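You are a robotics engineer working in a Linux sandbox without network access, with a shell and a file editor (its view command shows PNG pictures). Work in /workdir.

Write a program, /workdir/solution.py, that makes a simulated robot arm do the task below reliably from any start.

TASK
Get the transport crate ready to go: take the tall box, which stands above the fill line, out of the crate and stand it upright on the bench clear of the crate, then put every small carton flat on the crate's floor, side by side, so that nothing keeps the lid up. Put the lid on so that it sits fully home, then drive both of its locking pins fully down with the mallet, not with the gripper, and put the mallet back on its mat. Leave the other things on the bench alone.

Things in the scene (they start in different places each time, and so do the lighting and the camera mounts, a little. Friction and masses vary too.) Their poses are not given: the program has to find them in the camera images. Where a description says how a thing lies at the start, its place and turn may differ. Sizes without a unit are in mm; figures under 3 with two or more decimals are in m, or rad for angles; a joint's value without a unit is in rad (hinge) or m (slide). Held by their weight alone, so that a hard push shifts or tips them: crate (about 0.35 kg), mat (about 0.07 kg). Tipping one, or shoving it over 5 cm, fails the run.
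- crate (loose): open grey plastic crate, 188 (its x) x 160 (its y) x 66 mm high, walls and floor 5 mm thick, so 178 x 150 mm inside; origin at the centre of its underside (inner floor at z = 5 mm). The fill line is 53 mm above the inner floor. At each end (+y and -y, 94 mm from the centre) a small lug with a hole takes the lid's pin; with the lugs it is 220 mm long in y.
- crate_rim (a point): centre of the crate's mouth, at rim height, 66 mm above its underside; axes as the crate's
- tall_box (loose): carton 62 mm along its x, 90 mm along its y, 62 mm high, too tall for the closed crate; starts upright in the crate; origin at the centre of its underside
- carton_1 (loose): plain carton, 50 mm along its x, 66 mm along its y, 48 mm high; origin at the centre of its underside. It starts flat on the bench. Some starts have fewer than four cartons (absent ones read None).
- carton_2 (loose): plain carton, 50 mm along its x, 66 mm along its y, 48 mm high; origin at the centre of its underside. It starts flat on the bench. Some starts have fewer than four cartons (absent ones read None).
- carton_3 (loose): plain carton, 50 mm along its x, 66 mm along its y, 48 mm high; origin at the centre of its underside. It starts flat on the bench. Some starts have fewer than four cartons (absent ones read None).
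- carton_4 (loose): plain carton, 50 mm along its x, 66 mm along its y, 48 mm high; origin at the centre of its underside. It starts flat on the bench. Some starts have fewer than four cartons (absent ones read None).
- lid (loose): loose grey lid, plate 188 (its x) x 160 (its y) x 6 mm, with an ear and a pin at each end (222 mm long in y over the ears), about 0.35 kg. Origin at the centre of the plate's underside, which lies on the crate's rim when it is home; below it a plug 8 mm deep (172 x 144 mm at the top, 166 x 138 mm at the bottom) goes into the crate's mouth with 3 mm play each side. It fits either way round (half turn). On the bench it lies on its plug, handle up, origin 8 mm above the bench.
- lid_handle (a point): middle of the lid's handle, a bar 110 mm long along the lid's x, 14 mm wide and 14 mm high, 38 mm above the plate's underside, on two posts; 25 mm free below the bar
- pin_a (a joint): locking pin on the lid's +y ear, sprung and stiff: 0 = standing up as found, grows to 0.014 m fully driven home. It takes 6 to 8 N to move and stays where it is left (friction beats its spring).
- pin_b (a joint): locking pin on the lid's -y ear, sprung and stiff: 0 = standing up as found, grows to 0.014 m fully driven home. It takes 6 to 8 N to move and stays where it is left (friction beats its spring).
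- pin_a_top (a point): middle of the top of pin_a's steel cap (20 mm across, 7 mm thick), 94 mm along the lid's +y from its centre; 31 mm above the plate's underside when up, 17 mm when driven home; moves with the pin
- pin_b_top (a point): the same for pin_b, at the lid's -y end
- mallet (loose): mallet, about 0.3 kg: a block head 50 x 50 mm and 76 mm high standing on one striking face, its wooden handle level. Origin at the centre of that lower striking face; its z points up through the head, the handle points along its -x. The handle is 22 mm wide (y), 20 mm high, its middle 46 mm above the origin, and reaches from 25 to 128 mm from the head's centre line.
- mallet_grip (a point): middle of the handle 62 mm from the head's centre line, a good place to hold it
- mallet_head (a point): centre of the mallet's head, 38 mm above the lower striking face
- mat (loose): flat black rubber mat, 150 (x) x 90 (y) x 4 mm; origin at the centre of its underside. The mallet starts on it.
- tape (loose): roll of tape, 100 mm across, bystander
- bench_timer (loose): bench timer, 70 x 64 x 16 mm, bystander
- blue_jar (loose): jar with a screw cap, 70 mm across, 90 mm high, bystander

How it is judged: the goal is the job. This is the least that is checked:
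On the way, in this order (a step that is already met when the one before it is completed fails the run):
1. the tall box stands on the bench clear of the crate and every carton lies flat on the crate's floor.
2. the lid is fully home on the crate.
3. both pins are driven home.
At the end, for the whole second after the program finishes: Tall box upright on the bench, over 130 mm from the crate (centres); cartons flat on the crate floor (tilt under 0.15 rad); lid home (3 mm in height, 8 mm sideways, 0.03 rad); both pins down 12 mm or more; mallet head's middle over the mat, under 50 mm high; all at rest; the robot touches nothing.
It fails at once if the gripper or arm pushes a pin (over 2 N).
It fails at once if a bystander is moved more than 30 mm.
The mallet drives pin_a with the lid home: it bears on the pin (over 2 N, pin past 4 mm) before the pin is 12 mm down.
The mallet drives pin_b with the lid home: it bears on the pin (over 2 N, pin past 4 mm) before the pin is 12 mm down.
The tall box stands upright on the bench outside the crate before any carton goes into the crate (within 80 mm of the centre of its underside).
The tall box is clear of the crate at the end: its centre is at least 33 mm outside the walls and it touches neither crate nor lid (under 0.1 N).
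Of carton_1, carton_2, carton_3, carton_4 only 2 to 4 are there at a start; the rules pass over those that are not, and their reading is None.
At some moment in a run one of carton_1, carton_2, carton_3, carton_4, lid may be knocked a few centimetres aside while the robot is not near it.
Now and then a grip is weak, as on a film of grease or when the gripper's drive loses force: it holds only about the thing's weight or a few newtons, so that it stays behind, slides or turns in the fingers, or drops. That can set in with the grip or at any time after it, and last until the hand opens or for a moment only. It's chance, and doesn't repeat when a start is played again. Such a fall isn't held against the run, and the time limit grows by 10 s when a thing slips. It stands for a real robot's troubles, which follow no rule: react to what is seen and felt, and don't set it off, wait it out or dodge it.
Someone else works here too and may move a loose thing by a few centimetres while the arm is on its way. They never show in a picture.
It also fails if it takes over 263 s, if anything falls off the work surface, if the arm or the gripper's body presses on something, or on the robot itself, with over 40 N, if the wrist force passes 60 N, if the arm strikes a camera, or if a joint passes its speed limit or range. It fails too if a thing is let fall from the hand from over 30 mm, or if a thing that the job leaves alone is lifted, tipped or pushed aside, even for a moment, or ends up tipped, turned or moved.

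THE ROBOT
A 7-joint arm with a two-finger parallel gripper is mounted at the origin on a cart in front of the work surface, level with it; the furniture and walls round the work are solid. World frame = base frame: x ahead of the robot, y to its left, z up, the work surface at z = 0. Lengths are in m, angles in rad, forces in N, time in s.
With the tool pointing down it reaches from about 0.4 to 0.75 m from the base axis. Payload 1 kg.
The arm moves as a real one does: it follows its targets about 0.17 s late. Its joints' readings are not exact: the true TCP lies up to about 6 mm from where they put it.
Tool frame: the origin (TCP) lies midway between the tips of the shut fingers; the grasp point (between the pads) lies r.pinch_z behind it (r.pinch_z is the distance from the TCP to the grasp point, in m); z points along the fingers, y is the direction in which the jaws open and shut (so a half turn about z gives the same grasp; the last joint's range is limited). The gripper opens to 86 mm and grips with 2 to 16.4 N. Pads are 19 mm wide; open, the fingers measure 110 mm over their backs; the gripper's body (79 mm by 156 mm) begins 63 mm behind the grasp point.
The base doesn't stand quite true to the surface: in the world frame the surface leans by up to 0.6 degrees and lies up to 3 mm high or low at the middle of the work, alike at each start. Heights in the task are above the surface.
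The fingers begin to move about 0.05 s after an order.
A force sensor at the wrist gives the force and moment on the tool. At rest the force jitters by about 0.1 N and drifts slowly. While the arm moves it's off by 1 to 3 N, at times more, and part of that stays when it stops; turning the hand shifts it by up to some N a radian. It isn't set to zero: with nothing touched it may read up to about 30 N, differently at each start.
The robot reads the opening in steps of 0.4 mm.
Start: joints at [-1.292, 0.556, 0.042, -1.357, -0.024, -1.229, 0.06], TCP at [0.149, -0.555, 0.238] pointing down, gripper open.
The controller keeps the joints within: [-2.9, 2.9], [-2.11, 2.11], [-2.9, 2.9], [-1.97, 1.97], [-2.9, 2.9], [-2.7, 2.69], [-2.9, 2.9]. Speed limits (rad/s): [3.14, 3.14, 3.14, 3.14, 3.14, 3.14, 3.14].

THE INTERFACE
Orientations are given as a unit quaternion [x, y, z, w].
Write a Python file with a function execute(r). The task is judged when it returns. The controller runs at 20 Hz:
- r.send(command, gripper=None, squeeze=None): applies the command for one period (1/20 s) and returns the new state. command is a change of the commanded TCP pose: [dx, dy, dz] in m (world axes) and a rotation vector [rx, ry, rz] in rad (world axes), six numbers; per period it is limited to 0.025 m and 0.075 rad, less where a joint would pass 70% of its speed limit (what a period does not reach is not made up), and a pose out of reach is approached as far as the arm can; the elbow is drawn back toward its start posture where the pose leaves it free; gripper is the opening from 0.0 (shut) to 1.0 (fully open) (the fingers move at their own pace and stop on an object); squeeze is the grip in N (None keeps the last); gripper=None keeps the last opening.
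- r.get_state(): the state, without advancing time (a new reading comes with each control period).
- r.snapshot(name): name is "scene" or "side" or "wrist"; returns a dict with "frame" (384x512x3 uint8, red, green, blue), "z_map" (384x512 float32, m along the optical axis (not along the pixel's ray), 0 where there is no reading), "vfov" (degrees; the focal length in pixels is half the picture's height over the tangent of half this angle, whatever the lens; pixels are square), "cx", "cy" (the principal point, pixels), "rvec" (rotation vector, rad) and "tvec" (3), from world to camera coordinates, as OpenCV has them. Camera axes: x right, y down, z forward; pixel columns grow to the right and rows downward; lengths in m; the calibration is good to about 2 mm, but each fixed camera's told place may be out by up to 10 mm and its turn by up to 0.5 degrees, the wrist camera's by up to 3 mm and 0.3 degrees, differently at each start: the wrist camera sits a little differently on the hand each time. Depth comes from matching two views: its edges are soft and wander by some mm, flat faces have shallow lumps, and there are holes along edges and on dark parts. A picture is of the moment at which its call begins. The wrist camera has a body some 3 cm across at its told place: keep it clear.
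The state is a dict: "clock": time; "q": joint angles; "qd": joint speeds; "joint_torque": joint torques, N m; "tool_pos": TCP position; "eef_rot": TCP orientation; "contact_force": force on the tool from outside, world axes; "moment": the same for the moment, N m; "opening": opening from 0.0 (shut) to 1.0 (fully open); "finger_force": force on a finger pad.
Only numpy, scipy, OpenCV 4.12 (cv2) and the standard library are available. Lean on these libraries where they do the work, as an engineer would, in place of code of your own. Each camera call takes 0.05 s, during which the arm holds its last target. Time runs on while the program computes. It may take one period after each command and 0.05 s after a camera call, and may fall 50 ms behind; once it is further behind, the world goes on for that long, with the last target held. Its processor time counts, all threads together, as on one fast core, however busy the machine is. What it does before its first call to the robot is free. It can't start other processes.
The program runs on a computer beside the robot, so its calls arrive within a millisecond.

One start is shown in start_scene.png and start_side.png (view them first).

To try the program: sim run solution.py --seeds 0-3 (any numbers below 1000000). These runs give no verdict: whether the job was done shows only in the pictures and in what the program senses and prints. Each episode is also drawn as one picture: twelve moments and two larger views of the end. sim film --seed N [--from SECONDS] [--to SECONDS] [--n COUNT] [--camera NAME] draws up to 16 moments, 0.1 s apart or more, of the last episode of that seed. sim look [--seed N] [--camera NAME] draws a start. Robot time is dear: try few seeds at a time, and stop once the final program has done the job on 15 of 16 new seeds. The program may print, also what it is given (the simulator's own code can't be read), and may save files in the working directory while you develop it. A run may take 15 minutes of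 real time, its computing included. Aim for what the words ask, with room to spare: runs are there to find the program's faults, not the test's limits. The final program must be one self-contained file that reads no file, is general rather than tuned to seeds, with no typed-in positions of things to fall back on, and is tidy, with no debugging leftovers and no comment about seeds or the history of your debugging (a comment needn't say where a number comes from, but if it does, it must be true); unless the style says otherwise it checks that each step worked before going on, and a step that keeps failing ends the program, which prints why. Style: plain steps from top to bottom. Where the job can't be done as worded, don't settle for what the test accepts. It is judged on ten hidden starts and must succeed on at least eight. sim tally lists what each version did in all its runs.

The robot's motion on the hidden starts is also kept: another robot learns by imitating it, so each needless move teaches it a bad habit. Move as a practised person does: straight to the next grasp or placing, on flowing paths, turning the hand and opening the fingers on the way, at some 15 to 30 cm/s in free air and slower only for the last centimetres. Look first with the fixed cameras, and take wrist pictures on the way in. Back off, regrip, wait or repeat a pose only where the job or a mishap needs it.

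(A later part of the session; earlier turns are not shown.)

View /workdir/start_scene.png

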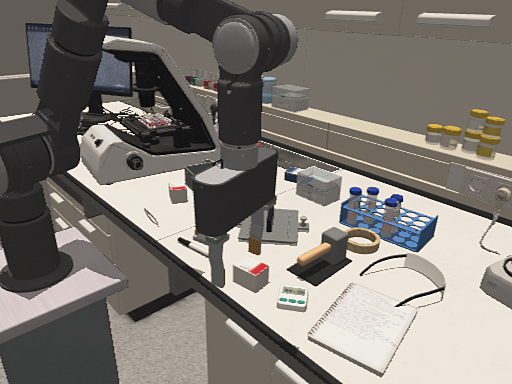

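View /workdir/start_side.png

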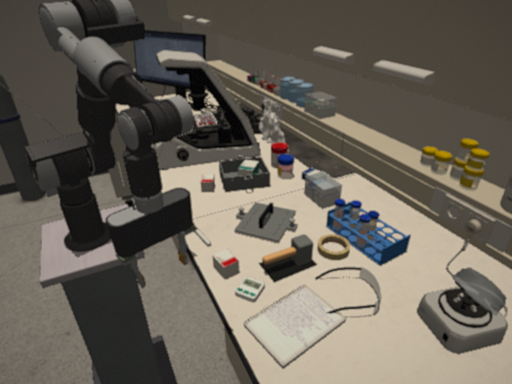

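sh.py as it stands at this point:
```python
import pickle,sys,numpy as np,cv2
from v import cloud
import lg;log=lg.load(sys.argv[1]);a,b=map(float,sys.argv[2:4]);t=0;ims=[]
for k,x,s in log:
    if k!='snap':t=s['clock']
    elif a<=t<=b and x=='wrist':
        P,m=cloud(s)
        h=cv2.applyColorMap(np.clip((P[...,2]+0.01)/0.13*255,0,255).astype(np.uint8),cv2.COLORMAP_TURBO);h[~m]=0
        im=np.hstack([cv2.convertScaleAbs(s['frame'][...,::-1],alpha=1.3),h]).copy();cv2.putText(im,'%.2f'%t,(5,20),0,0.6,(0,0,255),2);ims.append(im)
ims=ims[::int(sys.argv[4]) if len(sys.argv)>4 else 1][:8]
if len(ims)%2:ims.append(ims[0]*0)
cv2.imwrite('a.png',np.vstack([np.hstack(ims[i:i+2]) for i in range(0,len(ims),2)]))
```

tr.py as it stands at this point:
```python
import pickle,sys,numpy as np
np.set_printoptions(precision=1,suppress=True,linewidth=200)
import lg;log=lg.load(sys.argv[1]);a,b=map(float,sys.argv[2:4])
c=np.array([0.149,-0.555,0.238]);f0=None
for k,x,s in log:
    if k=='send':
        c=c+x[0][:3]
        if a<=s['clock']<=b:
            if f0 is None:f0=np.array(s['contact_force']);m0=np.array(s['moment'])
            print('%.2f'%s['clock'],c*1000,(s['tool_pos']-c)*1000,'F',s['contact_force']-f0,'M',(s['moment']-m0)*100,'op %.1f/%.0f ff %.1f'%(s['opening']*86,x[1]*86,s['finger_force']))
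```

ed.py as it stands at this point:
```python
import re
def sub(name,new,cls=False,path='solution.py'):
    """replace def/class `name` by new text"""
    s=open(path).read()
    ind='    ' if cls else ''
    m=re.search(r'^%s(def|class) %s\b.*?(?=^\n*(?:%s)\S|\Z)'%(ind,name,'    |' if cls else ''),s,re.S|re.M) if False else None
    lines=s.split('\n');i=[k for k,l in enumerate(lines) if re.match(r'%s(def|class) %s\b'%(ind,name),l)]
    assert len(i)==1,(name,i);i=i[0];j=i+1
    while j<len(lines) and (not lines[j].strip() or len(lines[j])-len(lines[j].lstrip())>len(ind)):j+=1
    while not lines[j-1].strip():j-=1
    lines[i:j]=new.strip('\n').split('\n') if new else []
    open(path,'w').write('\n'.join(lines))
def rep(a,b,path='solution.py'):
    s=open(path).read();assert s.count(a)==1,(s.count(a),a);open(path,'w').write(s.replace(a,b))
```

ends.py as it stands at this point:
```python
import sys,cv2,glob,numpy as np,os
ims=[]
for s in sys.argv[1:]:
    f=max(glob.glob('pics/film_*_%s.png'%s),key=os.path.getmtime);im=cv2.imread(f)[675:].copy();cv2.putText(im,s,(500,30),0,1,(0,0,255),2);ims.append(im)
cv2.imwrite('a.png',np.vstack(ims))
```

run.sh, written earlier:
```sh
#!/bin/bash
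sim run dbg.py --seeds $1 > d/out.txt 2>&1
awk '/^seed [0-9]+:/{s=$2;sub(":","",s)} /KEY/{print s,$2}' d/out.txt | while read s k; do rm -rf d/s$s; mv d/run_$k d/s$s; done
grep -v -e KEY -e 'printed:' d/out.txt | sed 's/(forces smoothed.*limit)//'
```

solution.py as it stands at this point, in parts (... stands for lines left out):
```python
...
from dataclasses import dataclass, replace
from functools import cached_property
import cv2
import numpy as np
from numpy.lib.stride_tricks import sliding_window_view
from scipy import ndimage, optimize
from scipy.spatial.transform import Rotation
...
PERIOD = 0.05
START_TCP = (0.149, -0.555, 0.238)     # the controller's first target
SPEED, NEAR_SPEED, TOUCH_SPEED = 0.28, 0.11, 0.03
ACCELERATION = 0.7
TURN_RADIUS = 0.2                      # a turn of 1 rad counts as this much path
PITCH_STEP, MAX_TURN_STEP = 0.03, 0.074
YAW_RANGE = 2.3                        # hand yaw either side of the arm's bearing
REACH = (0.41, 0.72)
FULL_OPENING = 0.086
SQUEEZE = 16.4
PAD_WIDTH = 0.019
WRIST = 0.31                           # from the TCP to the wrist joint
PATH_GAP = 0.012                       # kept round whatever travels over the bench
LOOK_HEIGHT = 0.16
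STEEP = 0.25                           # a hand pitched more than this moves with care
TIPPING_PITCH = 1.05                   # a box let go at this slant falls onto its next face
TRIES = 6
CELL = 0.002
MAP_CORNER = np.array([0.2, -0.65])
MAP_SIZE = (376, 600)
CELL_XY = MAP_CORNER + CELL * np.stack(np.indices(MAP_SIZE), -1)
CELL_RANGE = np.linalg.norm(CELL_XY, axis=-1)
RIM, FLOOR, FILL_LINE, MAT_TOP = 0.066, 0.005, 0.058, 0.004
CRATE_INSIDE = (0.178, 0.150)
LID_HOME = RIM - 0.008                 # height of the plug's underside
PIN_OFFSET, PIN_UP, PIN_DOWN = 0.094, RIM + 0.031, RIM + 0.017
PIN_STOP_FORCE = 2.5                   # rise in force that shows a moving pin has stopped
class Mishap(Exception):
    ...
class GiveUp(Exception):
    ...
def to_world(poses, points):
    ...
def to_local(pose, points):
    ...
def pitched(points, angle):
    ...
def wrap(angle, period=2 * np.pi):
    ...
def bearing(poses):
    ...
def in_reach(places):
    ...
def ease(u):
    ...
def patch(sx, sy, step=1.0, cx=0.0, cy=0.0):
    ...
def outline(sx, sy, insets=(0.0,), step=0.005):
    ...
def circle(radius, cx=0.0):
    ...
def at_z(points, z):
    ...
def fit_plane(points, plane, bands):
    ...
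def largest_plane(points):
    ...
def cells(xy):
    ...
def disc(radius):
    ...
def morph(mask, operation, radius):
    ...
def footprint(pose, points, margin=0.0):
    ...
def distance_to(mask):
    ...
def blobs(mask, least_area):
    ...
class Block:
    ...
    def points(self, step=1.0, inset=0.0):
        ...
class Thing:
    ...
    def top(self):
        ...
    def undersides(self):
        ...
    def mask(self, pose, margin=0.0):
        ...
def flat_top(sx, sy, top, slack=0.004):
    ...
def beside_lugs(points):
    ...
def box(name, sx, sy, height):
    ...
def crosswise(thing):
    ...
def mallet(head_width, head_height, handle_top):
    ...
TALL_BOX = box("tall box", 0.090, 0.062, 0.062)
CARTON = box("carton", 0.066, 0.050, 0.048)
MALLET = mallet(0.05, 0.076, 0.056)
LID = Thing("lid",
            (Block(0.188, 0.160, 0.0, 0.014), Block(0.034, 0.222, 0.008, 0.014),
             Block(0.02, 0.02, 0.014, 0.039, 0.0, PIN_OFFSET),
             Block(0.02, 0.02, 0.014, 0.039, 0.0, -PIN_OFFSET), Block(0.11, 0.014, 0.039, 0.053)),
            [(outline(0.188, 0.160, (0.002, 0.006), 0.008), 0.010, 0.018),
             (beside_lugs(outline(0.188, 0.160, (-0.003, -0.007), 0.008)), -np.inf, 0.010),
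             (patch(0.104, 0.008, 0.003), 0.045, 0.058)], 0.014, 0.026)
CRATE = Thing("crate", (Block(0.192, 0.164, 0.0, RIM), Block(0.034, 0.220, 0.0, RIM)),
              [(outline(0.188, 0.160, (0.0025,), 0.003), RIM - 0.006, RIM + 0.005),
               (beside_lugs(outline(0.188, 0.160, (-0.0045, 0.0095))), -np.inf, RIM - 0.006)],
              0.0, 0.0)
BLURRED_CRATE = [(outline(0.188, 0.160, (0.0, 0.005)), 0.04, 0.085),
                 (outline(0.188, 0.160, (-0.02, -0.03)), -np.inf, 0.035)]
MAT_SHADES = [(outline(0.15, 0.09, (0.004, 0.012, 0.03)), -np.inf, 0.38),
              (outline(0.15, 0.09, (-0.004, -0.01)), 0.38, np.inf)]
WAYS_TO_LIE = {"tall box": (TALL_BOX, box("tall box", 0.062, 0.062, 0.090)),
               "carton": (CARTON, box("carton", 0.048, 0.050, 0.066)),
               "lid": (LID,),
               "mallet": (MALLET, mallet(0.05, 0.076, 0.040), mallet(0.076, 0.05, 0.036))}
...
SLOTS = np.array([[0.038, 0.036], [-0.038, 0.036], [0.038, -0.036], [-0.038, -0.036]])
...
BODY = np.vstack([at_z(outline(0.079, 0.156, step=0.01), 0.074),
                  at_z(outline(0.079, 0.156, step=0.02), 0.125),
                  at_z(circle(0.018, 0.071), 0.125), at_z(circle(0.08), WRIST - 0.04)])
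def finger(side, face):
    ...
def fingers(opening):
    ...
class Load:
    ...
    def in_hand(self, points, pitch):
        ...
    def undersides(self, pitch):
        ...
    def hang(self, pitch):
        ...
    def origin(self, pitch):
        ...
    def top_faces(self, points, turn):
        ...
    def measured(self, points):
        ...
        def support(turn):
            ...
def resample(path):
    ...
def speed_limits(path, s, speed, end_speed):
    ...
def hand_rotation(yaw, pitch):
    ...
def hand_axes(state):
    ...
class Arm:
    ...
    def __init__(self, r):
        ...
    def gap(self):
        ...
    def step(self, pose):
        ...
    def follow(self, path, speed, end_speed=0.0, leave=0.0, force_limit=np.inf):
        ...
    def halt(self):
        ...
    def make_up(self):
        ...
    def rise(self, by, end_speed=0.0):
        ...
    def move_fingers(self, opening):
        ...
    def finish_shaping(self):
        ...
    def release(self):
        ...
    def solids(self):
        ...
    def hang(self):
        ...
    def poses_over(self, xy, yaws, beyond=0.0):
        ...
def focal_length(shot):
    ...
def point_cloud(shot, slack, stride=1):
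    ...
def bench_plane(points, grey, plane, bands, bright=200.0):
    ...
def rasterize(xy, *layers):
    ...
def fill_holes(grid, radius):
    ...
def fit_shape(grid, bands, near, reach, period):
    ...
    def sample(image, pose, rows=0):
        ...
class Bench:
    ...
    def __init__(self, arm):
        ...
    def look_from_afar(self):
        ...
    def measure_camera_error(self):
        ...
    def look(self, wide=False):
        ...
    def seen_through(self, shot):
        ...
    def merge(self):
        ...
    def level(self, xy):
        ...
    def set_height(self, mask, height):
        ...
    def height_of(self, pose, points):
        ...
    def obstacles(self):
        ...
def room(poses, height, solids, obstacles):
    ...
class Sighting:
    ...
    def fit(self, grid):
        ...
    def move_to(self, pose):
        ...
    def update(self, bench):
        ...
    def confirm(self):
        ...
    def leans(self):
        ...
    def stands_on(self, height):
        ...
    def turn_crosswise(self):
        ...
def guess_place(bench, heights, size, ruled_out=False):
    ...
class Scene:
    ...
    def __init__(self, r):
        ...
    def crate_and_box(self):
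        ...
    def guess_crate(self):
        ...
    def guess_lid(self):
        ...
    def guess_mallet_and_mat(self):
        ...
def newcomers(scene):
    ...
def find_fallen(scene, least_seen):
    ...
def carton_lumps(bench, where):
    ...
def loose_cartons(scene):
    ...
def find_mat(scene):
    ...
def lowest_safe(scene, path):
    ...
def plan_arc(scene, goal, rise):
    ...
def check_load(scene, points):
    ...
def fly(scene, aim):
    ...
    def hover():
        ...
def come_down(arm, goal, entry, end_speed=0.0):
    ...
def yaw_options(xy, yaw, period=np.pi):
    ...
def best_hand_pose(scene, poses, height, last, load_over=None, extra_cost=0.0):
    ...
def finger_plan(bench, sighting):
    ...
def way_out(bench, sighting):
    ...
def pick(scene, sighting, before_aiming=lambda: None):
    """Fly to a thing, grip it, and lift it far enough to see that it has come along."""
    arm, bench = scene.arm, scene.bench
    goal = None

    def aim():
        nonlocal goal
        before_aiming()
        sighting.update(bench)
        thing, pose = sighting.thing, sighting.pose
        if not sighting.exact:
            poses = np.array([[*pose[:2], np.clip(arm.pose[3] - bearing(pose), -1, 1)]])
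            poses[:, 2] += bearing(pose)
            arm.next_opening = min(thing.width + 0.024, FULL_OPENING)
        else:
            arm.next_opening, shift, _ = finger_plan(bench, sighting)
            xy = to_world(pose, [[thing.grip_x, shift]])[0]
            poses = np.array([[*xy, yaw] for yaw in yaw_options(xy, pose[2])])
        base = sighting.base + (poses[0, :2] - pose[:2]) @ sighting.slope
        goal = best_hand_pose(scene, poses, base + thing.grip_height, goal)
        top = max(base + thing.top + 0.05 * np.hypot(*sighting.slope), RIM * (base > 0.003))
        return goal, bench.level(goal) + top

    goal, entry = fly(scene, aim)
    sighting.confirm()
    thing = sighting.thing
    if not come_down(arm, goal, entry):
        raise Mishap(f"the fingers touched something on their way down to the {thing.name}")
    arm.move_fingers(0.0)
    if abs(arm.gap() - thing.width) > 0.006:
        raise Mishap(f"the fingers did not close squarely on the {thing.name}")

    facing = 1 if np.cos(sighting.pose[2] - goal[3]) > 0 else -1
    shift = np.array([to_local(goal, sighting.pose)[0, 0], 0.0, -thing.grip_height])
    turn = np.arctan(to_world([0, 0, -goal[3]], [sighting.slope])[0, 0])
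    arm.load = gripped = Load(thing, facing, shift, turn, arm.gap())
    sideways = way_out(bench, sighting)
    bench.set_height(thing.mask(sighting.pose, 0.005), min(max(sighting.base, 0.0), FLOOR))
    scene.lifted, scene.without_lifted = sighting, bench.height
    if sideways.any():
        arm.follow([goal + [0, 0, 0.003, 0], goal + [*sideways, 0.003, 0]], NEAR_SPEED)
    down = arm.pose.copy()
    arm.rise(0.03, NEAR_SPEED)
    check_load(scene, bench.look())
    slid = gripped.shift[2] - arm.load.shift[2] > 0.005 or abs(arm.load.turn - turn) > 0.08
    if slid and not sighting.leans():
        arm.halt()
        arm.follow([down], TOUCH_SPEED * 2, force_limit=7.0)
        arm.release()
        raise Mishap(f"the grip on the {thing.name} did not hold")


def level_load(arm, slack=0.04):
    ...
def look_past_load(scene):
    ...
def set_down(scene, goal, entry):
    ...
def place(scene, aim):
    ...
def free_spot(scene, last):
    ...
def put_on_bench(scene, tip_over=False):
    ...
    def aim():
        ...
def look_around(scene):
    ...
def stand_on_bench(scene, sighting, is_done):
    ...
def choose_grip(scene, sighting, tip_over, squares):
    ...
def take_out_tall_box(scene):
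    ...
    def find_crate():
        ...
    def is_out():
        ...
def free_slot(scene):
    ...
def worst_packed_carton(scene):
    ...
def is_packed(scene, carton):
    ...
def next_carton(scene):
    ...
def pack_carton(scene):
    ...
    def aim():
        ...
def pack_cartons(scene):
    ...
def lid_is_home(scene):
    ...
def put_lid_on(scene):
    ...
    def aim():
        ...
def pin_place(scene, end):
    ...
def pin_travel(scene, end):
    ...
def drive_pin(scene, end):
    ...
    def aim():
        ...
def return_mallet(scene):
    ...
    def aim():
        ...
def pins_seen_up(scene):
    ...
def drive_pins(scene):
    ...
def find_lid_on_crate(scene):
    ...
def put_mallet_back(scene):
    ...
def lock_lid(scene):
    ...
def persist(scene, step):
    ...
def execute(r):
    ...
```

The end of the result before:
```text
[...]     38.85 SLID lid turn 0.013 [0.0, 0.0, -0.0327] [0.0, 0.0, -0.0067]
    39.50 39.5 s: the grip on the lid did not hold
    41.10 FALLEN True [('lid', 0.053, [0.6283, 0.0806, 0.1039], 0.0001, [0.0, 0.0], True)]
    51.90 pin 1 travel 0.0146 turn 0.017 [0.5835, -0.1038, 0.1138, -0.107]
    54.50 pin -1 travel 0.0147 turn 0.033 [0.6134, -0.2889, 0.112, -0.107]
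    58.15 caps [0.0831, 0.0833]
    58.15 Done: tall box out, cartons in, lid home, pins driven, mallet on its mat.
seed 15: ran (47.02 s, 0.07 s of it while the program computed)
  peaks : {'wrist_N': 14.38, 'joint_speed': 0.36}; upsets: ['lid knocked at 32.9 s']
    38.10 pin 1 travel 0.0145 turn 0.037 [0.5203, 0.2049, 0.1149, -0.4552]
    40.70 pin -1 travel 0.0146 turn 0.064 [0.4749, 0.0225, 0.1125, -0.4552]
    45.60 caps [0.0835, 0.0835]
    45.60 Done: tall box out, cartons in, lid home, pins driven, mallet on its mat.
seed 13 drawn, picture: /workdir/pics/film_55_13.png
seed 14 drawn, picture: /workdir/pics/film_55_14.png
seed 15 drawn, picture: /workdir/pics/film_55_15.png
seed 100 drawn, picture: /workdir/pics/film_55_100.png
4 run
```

```bash
cd /workdir && awk '$1>7 && $1<10.5' d/s13/log.txt; python3 sh.py 13 8 10.2; python3 tr.py 13 9 10.2
```

View /workdir/a.png

```text
7.70   fit carton [0.5218, -0.088, -0.153] base 0.0000 seen 0.99 agr 0.92 
7.70   fingers [0.067, 0.0035, 0.005]
7.70   pose [0.5224, -0.0845, 0.0216, -0.153] 
8.20   fit carton [0.5226, -0.0878, -0.1402] base 0.0000 seen 0.99 agr 0.91 
8.20   fingers [0.067, 0.0035, 0.004]
8.20   pose [0.5231, -0.0843, 0.0212, -0.1402] 
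9.20   gap 0.0502 ff 16.4 [0.0001, -0.0008, 0.0015]
9.20 WAYOUT [-0.012, 0.0123]
9.90   meas carton turn 0.005 [0.0, 0.0, -0.0201] [0.0, 0.0, -0.0021]
9.90   slot [0.038, -0.036]
9.90   fit crate [0.5475, -0.2207, -0.1323] base 0.0000 seen 0.83 agr 0.92 
9.90   slot [0.038, -0.036]
9.90   pose [0.5804, -0.2613, 0.029, -1.7031] 
9.90   arc top 0.132
9.00 [523.1 -84.3  21.2] [-0.3 -0.6  3.6] F [0. 0. 0.] M [0. 0. 0.] op 67.1/0 ff 0.0
9.05 [523.1 -84.3  21.2] [-0.  -0.6  2.4] F [ 0.6  0.1 -0.1] M [ 0.1 -1.5 -1. ] op 63.2/0 ff 0.0
9.10 [523.1 -84.3  21.2] [ 0.  -0.6  1.7] F [-0.  -0.3 -0.1] M [ 0.3  0.3 -1.7] op 55.6/0 ff 0.0
9.15 [523.1 -84.3  21.2] [ 0.  -0.9  1.5] F [-0.3 -0.3  1.1] M [-0.5  8.3  0.8] op 50.2/0 ff 16.4
9.20 [523.1 -84.3  21.2] [ 0.1 -0.8  1.5] F [-0.9  0.2  4.2] M [ 6.  14.4  1. ] op 50.2/0 ff 16.4
9.25 [523.1 -84.3  22.9] [ 0.  -0.8 -0.3] F [-1.3  0.4  7. ] M [14.5 22.9  1.2] op 50.2/0 ff 16.4
9.30 [521.5 -82.7  24.1] [ 1.6 -2.4 -1.5] F [-1.5  0.8  9.2] M [24.2 26.7  1.6] op 50.2/0 ff 16.4
9.35 [517.8 -79.   24.2] [ 5.3 -6.2 -1.5] F [-1.1  0.6 11.5] M [30.2 18.7  2.5] op 50.2/0 ff 16.4
9.40 [514.4 -75.4  24.2] [ 8.8 -9.7 -1.5] F [ 0.3 -0.2  9.6] M [18.6 -6.1  4.5] op 50.2/0 ff 16.4
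9.45 [512.6 -73.6  24.2] [ 10.3 -11.4  -1.5] F [ 3.2 -1.   6.1] M [  1.7 -44.3  -1.3] op 50.2/0 ff 16.4
9.50 [511.9 -72.9  24.2] [  8.8 -11.4  -1.4] F [ 3.1 -2.5  4.8] M [-17.5 -41.7  -3.6] op 50.2/0 ff 16.4
9.55 [511.3 -72.3  24.2] [  6.1 -10.2  -1.4] F [ 2.3 -2.9  4.4] M [-24.3 -33.1  -2.8] op 50.2/0 ff 16.4
9.60 [511.1 -72.   24.2] [ 4.2 -8.7 -1.4] F [ 2.1 -2.5  4.5] M [-29.1 -33.5  -3.8] op 50.2/0 ff 16.4
9.65 [511.1 -72.   25.9] [ 2.  -6.7 -3.2] F [ 1.6 -2.1  2.9] M [-26.  -29.2  -3.9] op 50.2/0 ff 16.4
9.70 [511.1 -72.   29.4] [-0.1 -4.4 -6.7] F [ 1.2 -1.4  1.9] M [-13.7 -21.1  -2.1] op 50.2/0 ff 16.4
9.75 [511.1 -72.   34.7] [ -1.8  -1.9 -11.6] F [-0.2 -0.1 -1. ] M [0.3 1.5 1.2] op 50.2/0 ff 16.4
9.80 [511.1 -72.   40.2] [ -3.1  -0.1 -15.8] F [-0.3  0.1 -1.2] M [ 0.6  2.4 -0.6] op 50.2/0 ff 16.4
9.85 [511.1 -72.   45.7] [ -3.    0.3 -17.3] F [-0.2  0.6 -1.2] M [ 2.9  1.2 -0.6] op 50.2/0 ff 16.4
9.90 [511.1 -72.   51.2] [ -2.3   0.3 -17.6] F [ 0.7 -0.1 -0.8] M [ 0.3 -6.6 -0.3] op 50.2/0 ff 16.4
10.00 [511.1 -72.   58.4] [ -4.    1.3 -15.4] F [-1.   0.  -0.6] M [-0.3  3.9 -0.3] op 50.2/0 ff 16.4
10.05 [511.1 -72.2  67.4] [ -3.3   1.9 -20.2] F [-0.2  0.2 -1.4] M [ 1.  -4.5  0.3] op 50.2/0 ff 16.4
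10.10 [511.4 -72.9  76.4] [ -3.2   3.  -24.2] F [-0.2 -0.  -1.1] M [-0.8 -1.8  0.2] op 50.2/0 ff 16.4
10.15 [512.  -74.5  85.4] [ -3.4   4.8 -26.4] F [ 0.6 -0.3 -1.9] M [-0.9  1.  -0.9] op 50.2/0 ff 16.4
10.20 [512.9 -77.1  93.7] [ -3.1   7.3 -26.8] F [ 0.6  0.7 -1. ] M [ 0.9 -3.  -0. ] op 50.2/0 ff 16.4
```

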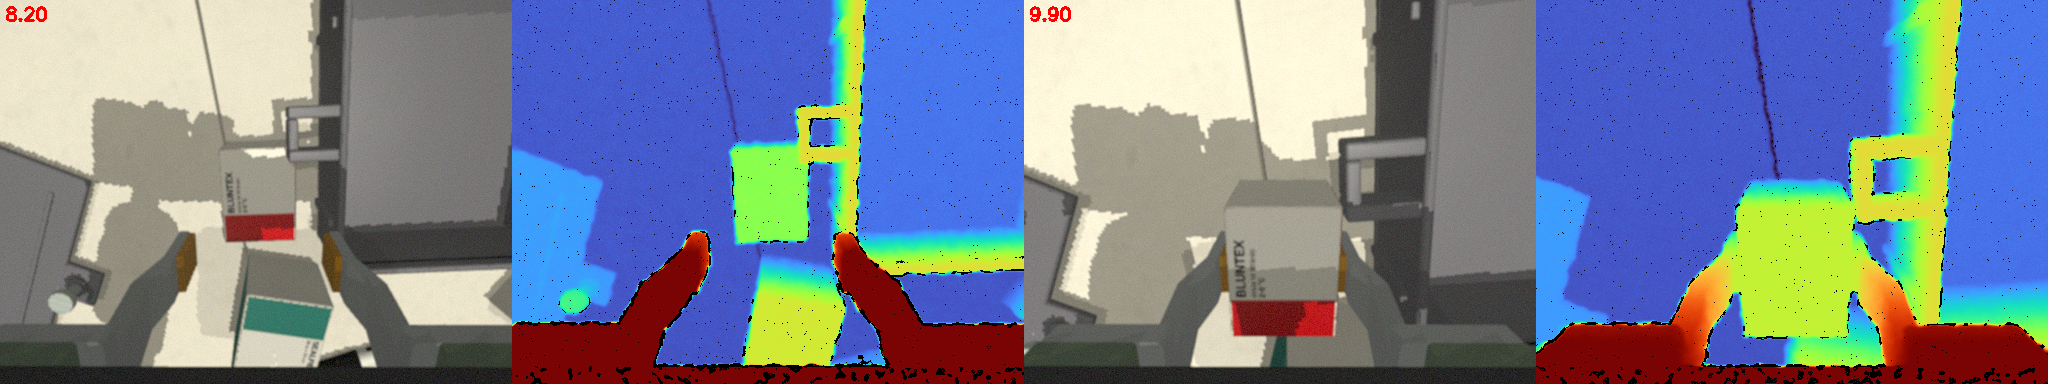

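```bash
cd /workdir && python3 - <<'E'
from ed import rep
rep("[goal + [0, 0, 0.003, 0], goal + [*sideways, 0.003, 0]]","[goal + [0, 0, 0.005, 0], goal + [*sideways, 0.005, 0]]")
E
awk 'length>100' solution.py; sim run solution.py --seeds 200-203 | sed 's/(forces smoothed.*limit)//'; python3 ends.py 200 201 202 203
```

View /workdir/a.png

```text
seed 200: ran (64.65 s, 0.1 s of it while the program computed)
  peaks : {'wrist_N': 15.48, 'joint_speed': 0.38}
  printed:
    31.6 s: the carton came down on something
    37.0 s: the carton did not stay as it was put
    Done: tall box out, cartons in, lid home, pins driven, mallet on its mat.
seed 201: ran (58.45 s)
  peaks : {'wrist_N': 12.82, 'joint_speed': 0.39}; upsets: ['carton_3 knocked at 15.3 s']
  printed:
    Done: tall box out, cartons in, lid home, pins driven, mallet on its mat.
seed 202: ran (52.75 s)
  peaks : {'wrist_N': 12.43, 'joint_speed': 0.37}; upsets: ['carton_1 knocked at 31.5 s']
  printed:
    Done: tall box out, cartons in, lid home, pins driven, mallet on its mat.
seed 203: ran (61.8 s)
  peaks : {'wrist_N': 13.82, 'joint_speed': 0.39}; upsets: ['carton_1 was moved 23 mm at 9.4 s', 'lid knocked at 13.7 s']
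  printed:
    Done: tall box out, cartons in, lid home, pins driven, mallet on its mat.
seed 200 drawn, picture: /workdir/pics/film_59_200.png
seed 201 drawn, picture: /workdir/pics/film_59_201.png
seed 202 drawn, picture: /workdir/pics/film_59_202.png
seed 203 drawn, picture: /workdir/pics/film_59_203.png
4 run
```

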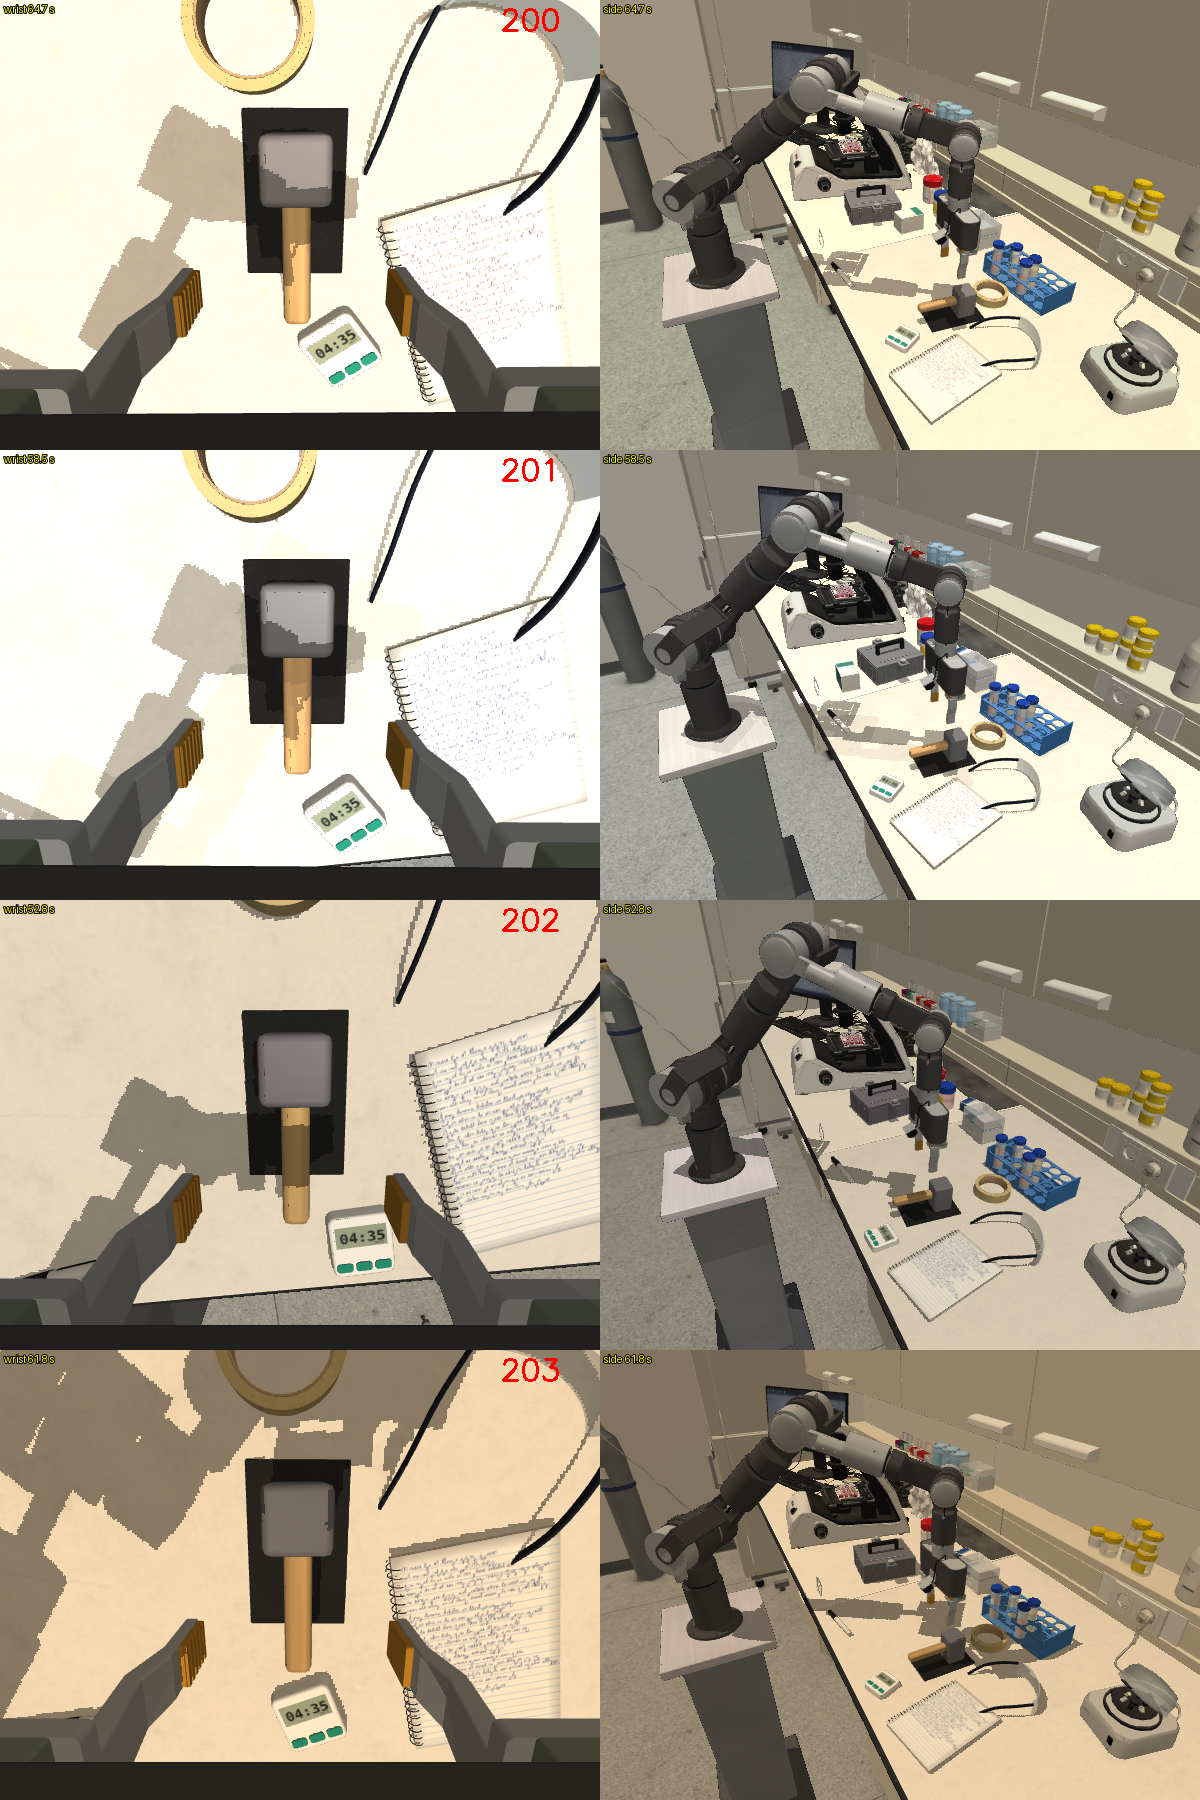

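```bash
cd /workdir && sim film --seed 200 --from 26 --to 41 --n 16 --camera wrist | awk '{print $2}' | xargs -I{} cp {} a.png
```

View /workdir/a.png

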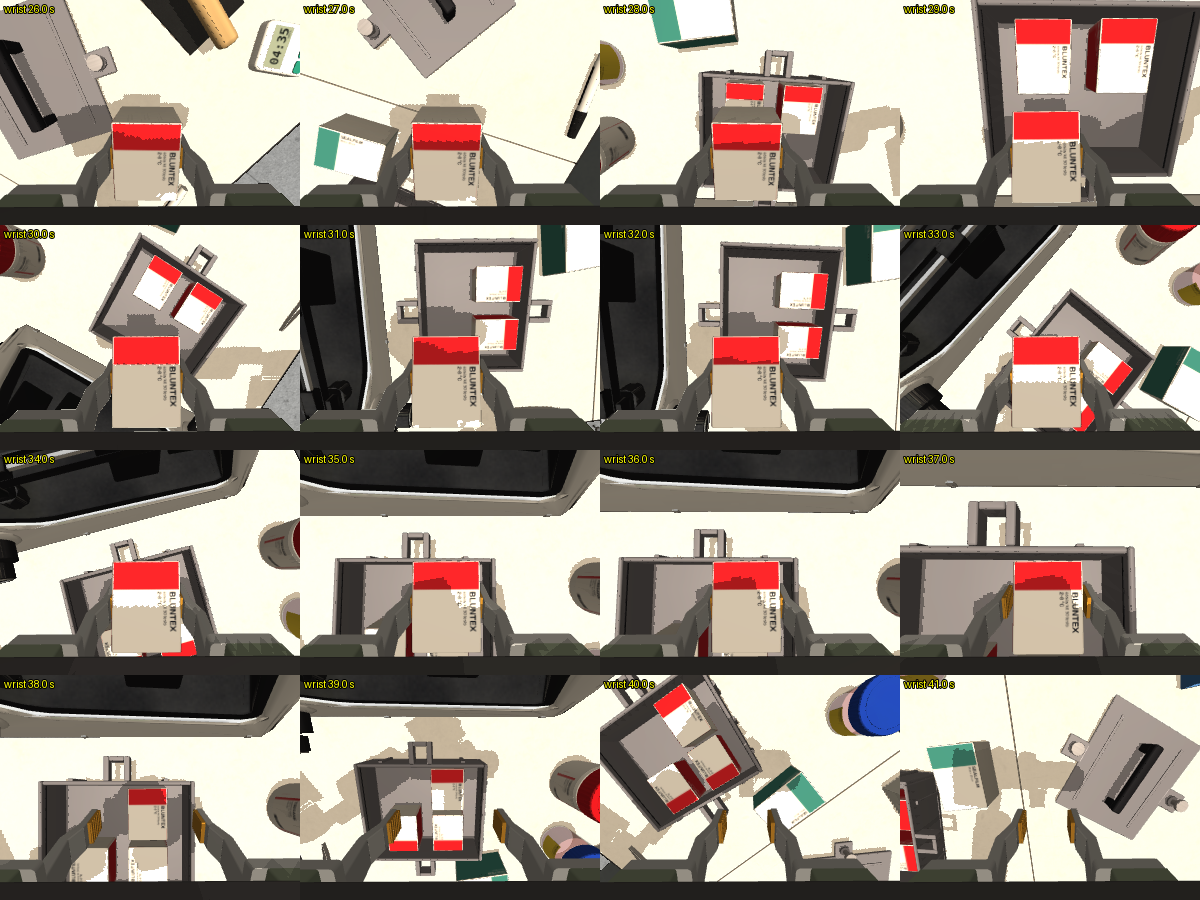

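```bash
cd /workdir && ./run.sh 200; grep -E "slot|setdown|crate|meas|SLID|s:|pose" d/s200/log.txt | awk '$1>8 && $1<38'
```

```text
seed 200: ran (64.73 s, 0.18 s of it while the program computed)
  peaks : {'wrist_N': 15.48, 'joint_speed': 0.38}
    28.80 SLID carton turn -0.336 [-0.0054, 0.0, -0.0154] [-0.0054, 0.0, 0.0017]
    31.55 31.6 s: the carton came down on something
    37.05 SETDOWN False [-0.0021, -0.0004, -0.0014]
    37.05 37.0 s: the carton did not stay as it was put
    38.95 FALLEN True [('carton', 0.048, [0.6149, 0.1998, 1.4325], 0.0056, [0.0, 0.0], np.True_)]
    55.55 pin 1 travel 0.0141 turn 0.029 [0.5593, 0.2455, 0.1118, 0.5311]
    58.15 pin -1 travel 0.0145 turn 0.067 [0.5274, 0.0594, 0.1099, 0.5311]
    63.30 caps [0.0839, 0.0837]
    63.30 Done: tall box out, cartons in, lid home, pins driven, mallet on its mat.
seed 200 drawn, picture: /workdir/pics/film_60_200.png
1 run
8.75   pose [0.5301, 0.017, 0.0155, 0.4555] 
9.25   pose [0.53, 0.0172, 0.016, 0.4604] 
10.60   meas carton turn 0.008 [0.0, 0.0, -0.0177] [0.0, 0.0, 0.0003]
10.60   slot [0.038, -0.036]
10.60   fit crate [0.5721, 0.1676, -0.1652] base 0.0000 seen 0.99 agr 0.91 
10.60   slot [0.038, -0.036]
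10.60   pose [0.6037, 0.1257, 0.0219, 1.4056] 
11.50   meas carton turn 0.007 [0.0, 0.0, -0.0177] [0.0, 0.0, 0.0]
11.50   fit crate [0.5721, 0.1678, -0.1658] base 0.0000 seen 0.99 agr 0.91 
11.50   slot [0.038, -0.036]
11.50   pose [0.6036, 0.1259, 0.0215, 1.405] 
12.15   meas carton turn 0.008 [0.0, 0.0, -0.0178] [0.0, 0.0, -0.0]
12.15   fit crate [0.5716, 0.1681, -0.1653] base 0.0000 seen 1.00 agr 0.95 
12.15   slot [0.038, -0.036]
12.15   pose [0.6031, 0.1262, 0.0214, 1.4055] 
13.60   meas carton turn 0.014 [0.0, 0.0, -0.0155] [0.0, 0.0, 0.0023]
13.60   setdown True [-0.0023, -0.0009, -0.0014]
13.60   slot [-0.038, -0.036]
13.60   pose [0.4694, -0.1433, 0.0144, 0.3262] 
14.60   pose [0.4694, -0.1432, 0.0148, 0.3291] 
15.25   pose [0.4695, -0.1431, 0.0151, 0.33] 
15.80   pose [0.4693, -0.1435, 0.0154, 0.316] 
17.25   meas carton turn 0.001 [0.0, 0.0, -0.0181] [0.0, 0.0, -0.0001]
17.25   slot [-0.038, -0.036]
17.25   fit crate [0.5715, 0.1682, -0.1632] base 0.0000 seen 1.00 agr 0.95 
17.25   slot [-0.038, -0.036]
17.25   pose [0.5281, 0.1388, 0.0217, 1.4076] 
18.15   meas carton turn 0.002 [0.0, 0.0, -0.018] [0.0, 0.0, 0.0]
18.15   fit crate [0.5715, 0.1682, -0.1628] base 0.0000 seen 1.00 agr 0.95 
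18.15   slot [-0.038, -0.036]
18.15   pose [0.5281, 0.1388, 0.0217, 1.408] 
18.80   meas carton turn 0.003 [0.0, 0.0, -0.018] [0.0, 0.0, 0.0]
18.80   fit crate [0.5716, 0.1683, -0.1617] base 0.0000 seen 1.00 agr 0.96 
18.80   slot [-0.038, -0.036]
18.80   pose [0.5283, 0.1389, 0.0217, 1.4091] 
19.25   meas carton turn 0.001 [0.0, 0.0, -0.018] [0.0, 0.0, -0.0]
19.25   fit crate [0.5716, 0.1683, -0.1641] base 0.0000 seen 1.00 agr 0.95 
19.25   slot [-0.038, -0.036]
19.25   pose [0.5282, 0.139, 0.0216, 1.4067] 
20.70   meas carton turn 0.011 [0.0, 0.0, -0.0164] [0.0, 0.0, 0.0016]
20.70   setdown True [-0.0006, -0.0005, -0.0005]
20.70   slot [0.038, 0.038]
20.70   pose [0.4674, -0.3223, 0.0135, -0.8911] 
21.70   pose [0.4674, -0.3223, 0.0139, -0.8914] 
22.35   pose [0.4674, -0.3223, 0.0143, -0.8911] 
23.00   pose [0.4666, -0.3215, 0.0148, -0.8662] 
23.55   pose [0.467, -0.3223, 0.0149, -0.8564] 
24.05   pose [0.4665, -0.3224, 0.0148, -0.8671] 
25.45   meas carton turn 0.004 [0.0, 0.0, -0.0171] [0.0, 0.0, 0.0009]
25.45   slot [0.038, 0.038]
25.45   fit crate [0.5715, 0.1685, -0.1627] base 0.0000 seen 1.00 agr 0.95 
25.45   slot [0.038, 0.038]
25.45   pose [0.6152, 0.1999, 0.02, -1.7335] 
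26.30   meas carton turn 0.003 [0.0, 0.0, -0.0171] [0.0, 0.0, -0.0]
26.30   fit crate [0.5715, 0.1685, -0.1628] base 0.0000 seen 1.00 agr 0.95 
26.30   slot [0.038, 0.038]
26.30   pose [0.6152, 0.1998, 0.0203, -1.7336] 
26.95   meas carton turn 0.003 [0.0, 0.0, -0.0171] [0.0, 0.0, 0.0]
26.95   fit crate [0.5715, 0.1685, -0.1628] base 0.0000 seen 1.00 agr 0.95 
26.95   slot [0.038, 0.038]
26.95   pose [0.6152, 0.1998, 0.0207, -1.7336] 
27.60   meas carton turn 0.003 [0.0, 0.0, -0.0171] [0.0, 0.0, -0.0]
27.60   fit crate [0.5714, 0.1683, -0.1643] base 0.0000 seen 1.00 agr 0.95 
27.60   slot [0.038, 0.038]
27.60   pose [0.6152, 0.1996, 0.0212, -1.7351] 
28.20   meas carton turn 0.004 [0.0, 0.0, -0.0171] [0.0, 0.0, 0.0]
28.20   fit crate [0.5715, 0.1678, -0.1617] base 0.0000 seen 0.99 agr 0.95 
28.20   slot [0.038, 0.038]
28.20   pose [0.6151, 0.1993, 0.0211, -1.7325] 
28.80 SLID carton turn -0.336 [-0.0054, 0.0, -0.0154] [-0.0054, 0.0, 0.0017]
28.80   pose [0.5353, 0.2123, 0.1584, -0.1617] 
31.55   meas carton turn -0.339 [-0.0054, 0.0, -0.0153] [0.0, 0.0, 0.0001]
31.55 31.6 s: the carton came down on something
31.75   slot [0.038, 0.038]
31.75   fit crate [0.5719, 0.1678, -0.1612] base 0.0000 seen 0.99 agr 0.95 
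31.75   slot [0.038, 0.038]
31.75   pose [0.6164, 0.2046, 0.0192, 1.4096] 
33.00   meas carton turn -0.341 [-0.0054, 0.0, -0.0153] [0.0, 0.0, 0.0]
33.00   fit crate [0.5721, 0.168, -0.1593] base 0.0000 seen 0.99 agr 0.95 
33.00   slot [0.038, 0.038]
33.00   pose [0.6165, 0.2049, 0.0198, 1.4115] 
33.70   meas carton turn -0.339 [-0.0054, 0.0, -0.0153] [0.0, 0.0, -0.0001]
33.70   fit crate [0.5721, 0.1681, -0.1615] base 0.0000 seen 0.99 agr 0.95 
33.70   slot [0.038, 0.038]
33.70   pose [0.6166, 0.2048, 0.0195, 1.4093] 
34.95   meas carton turn -0.340 [-0.0054, 0.0, -0.0154] [0.0, 0.0, -0.0]
34.95   fit crate [0.5721, 0.1682, -0.1612] base 0.0000 seen 0.99 agr 0.95 
34.95   slot [0.038, 0.038]
34.95   pose [0.6166, 0.205, 0.0194, 1.4095] 
37.05 37.0 s: the carton did not stay as it was put
```

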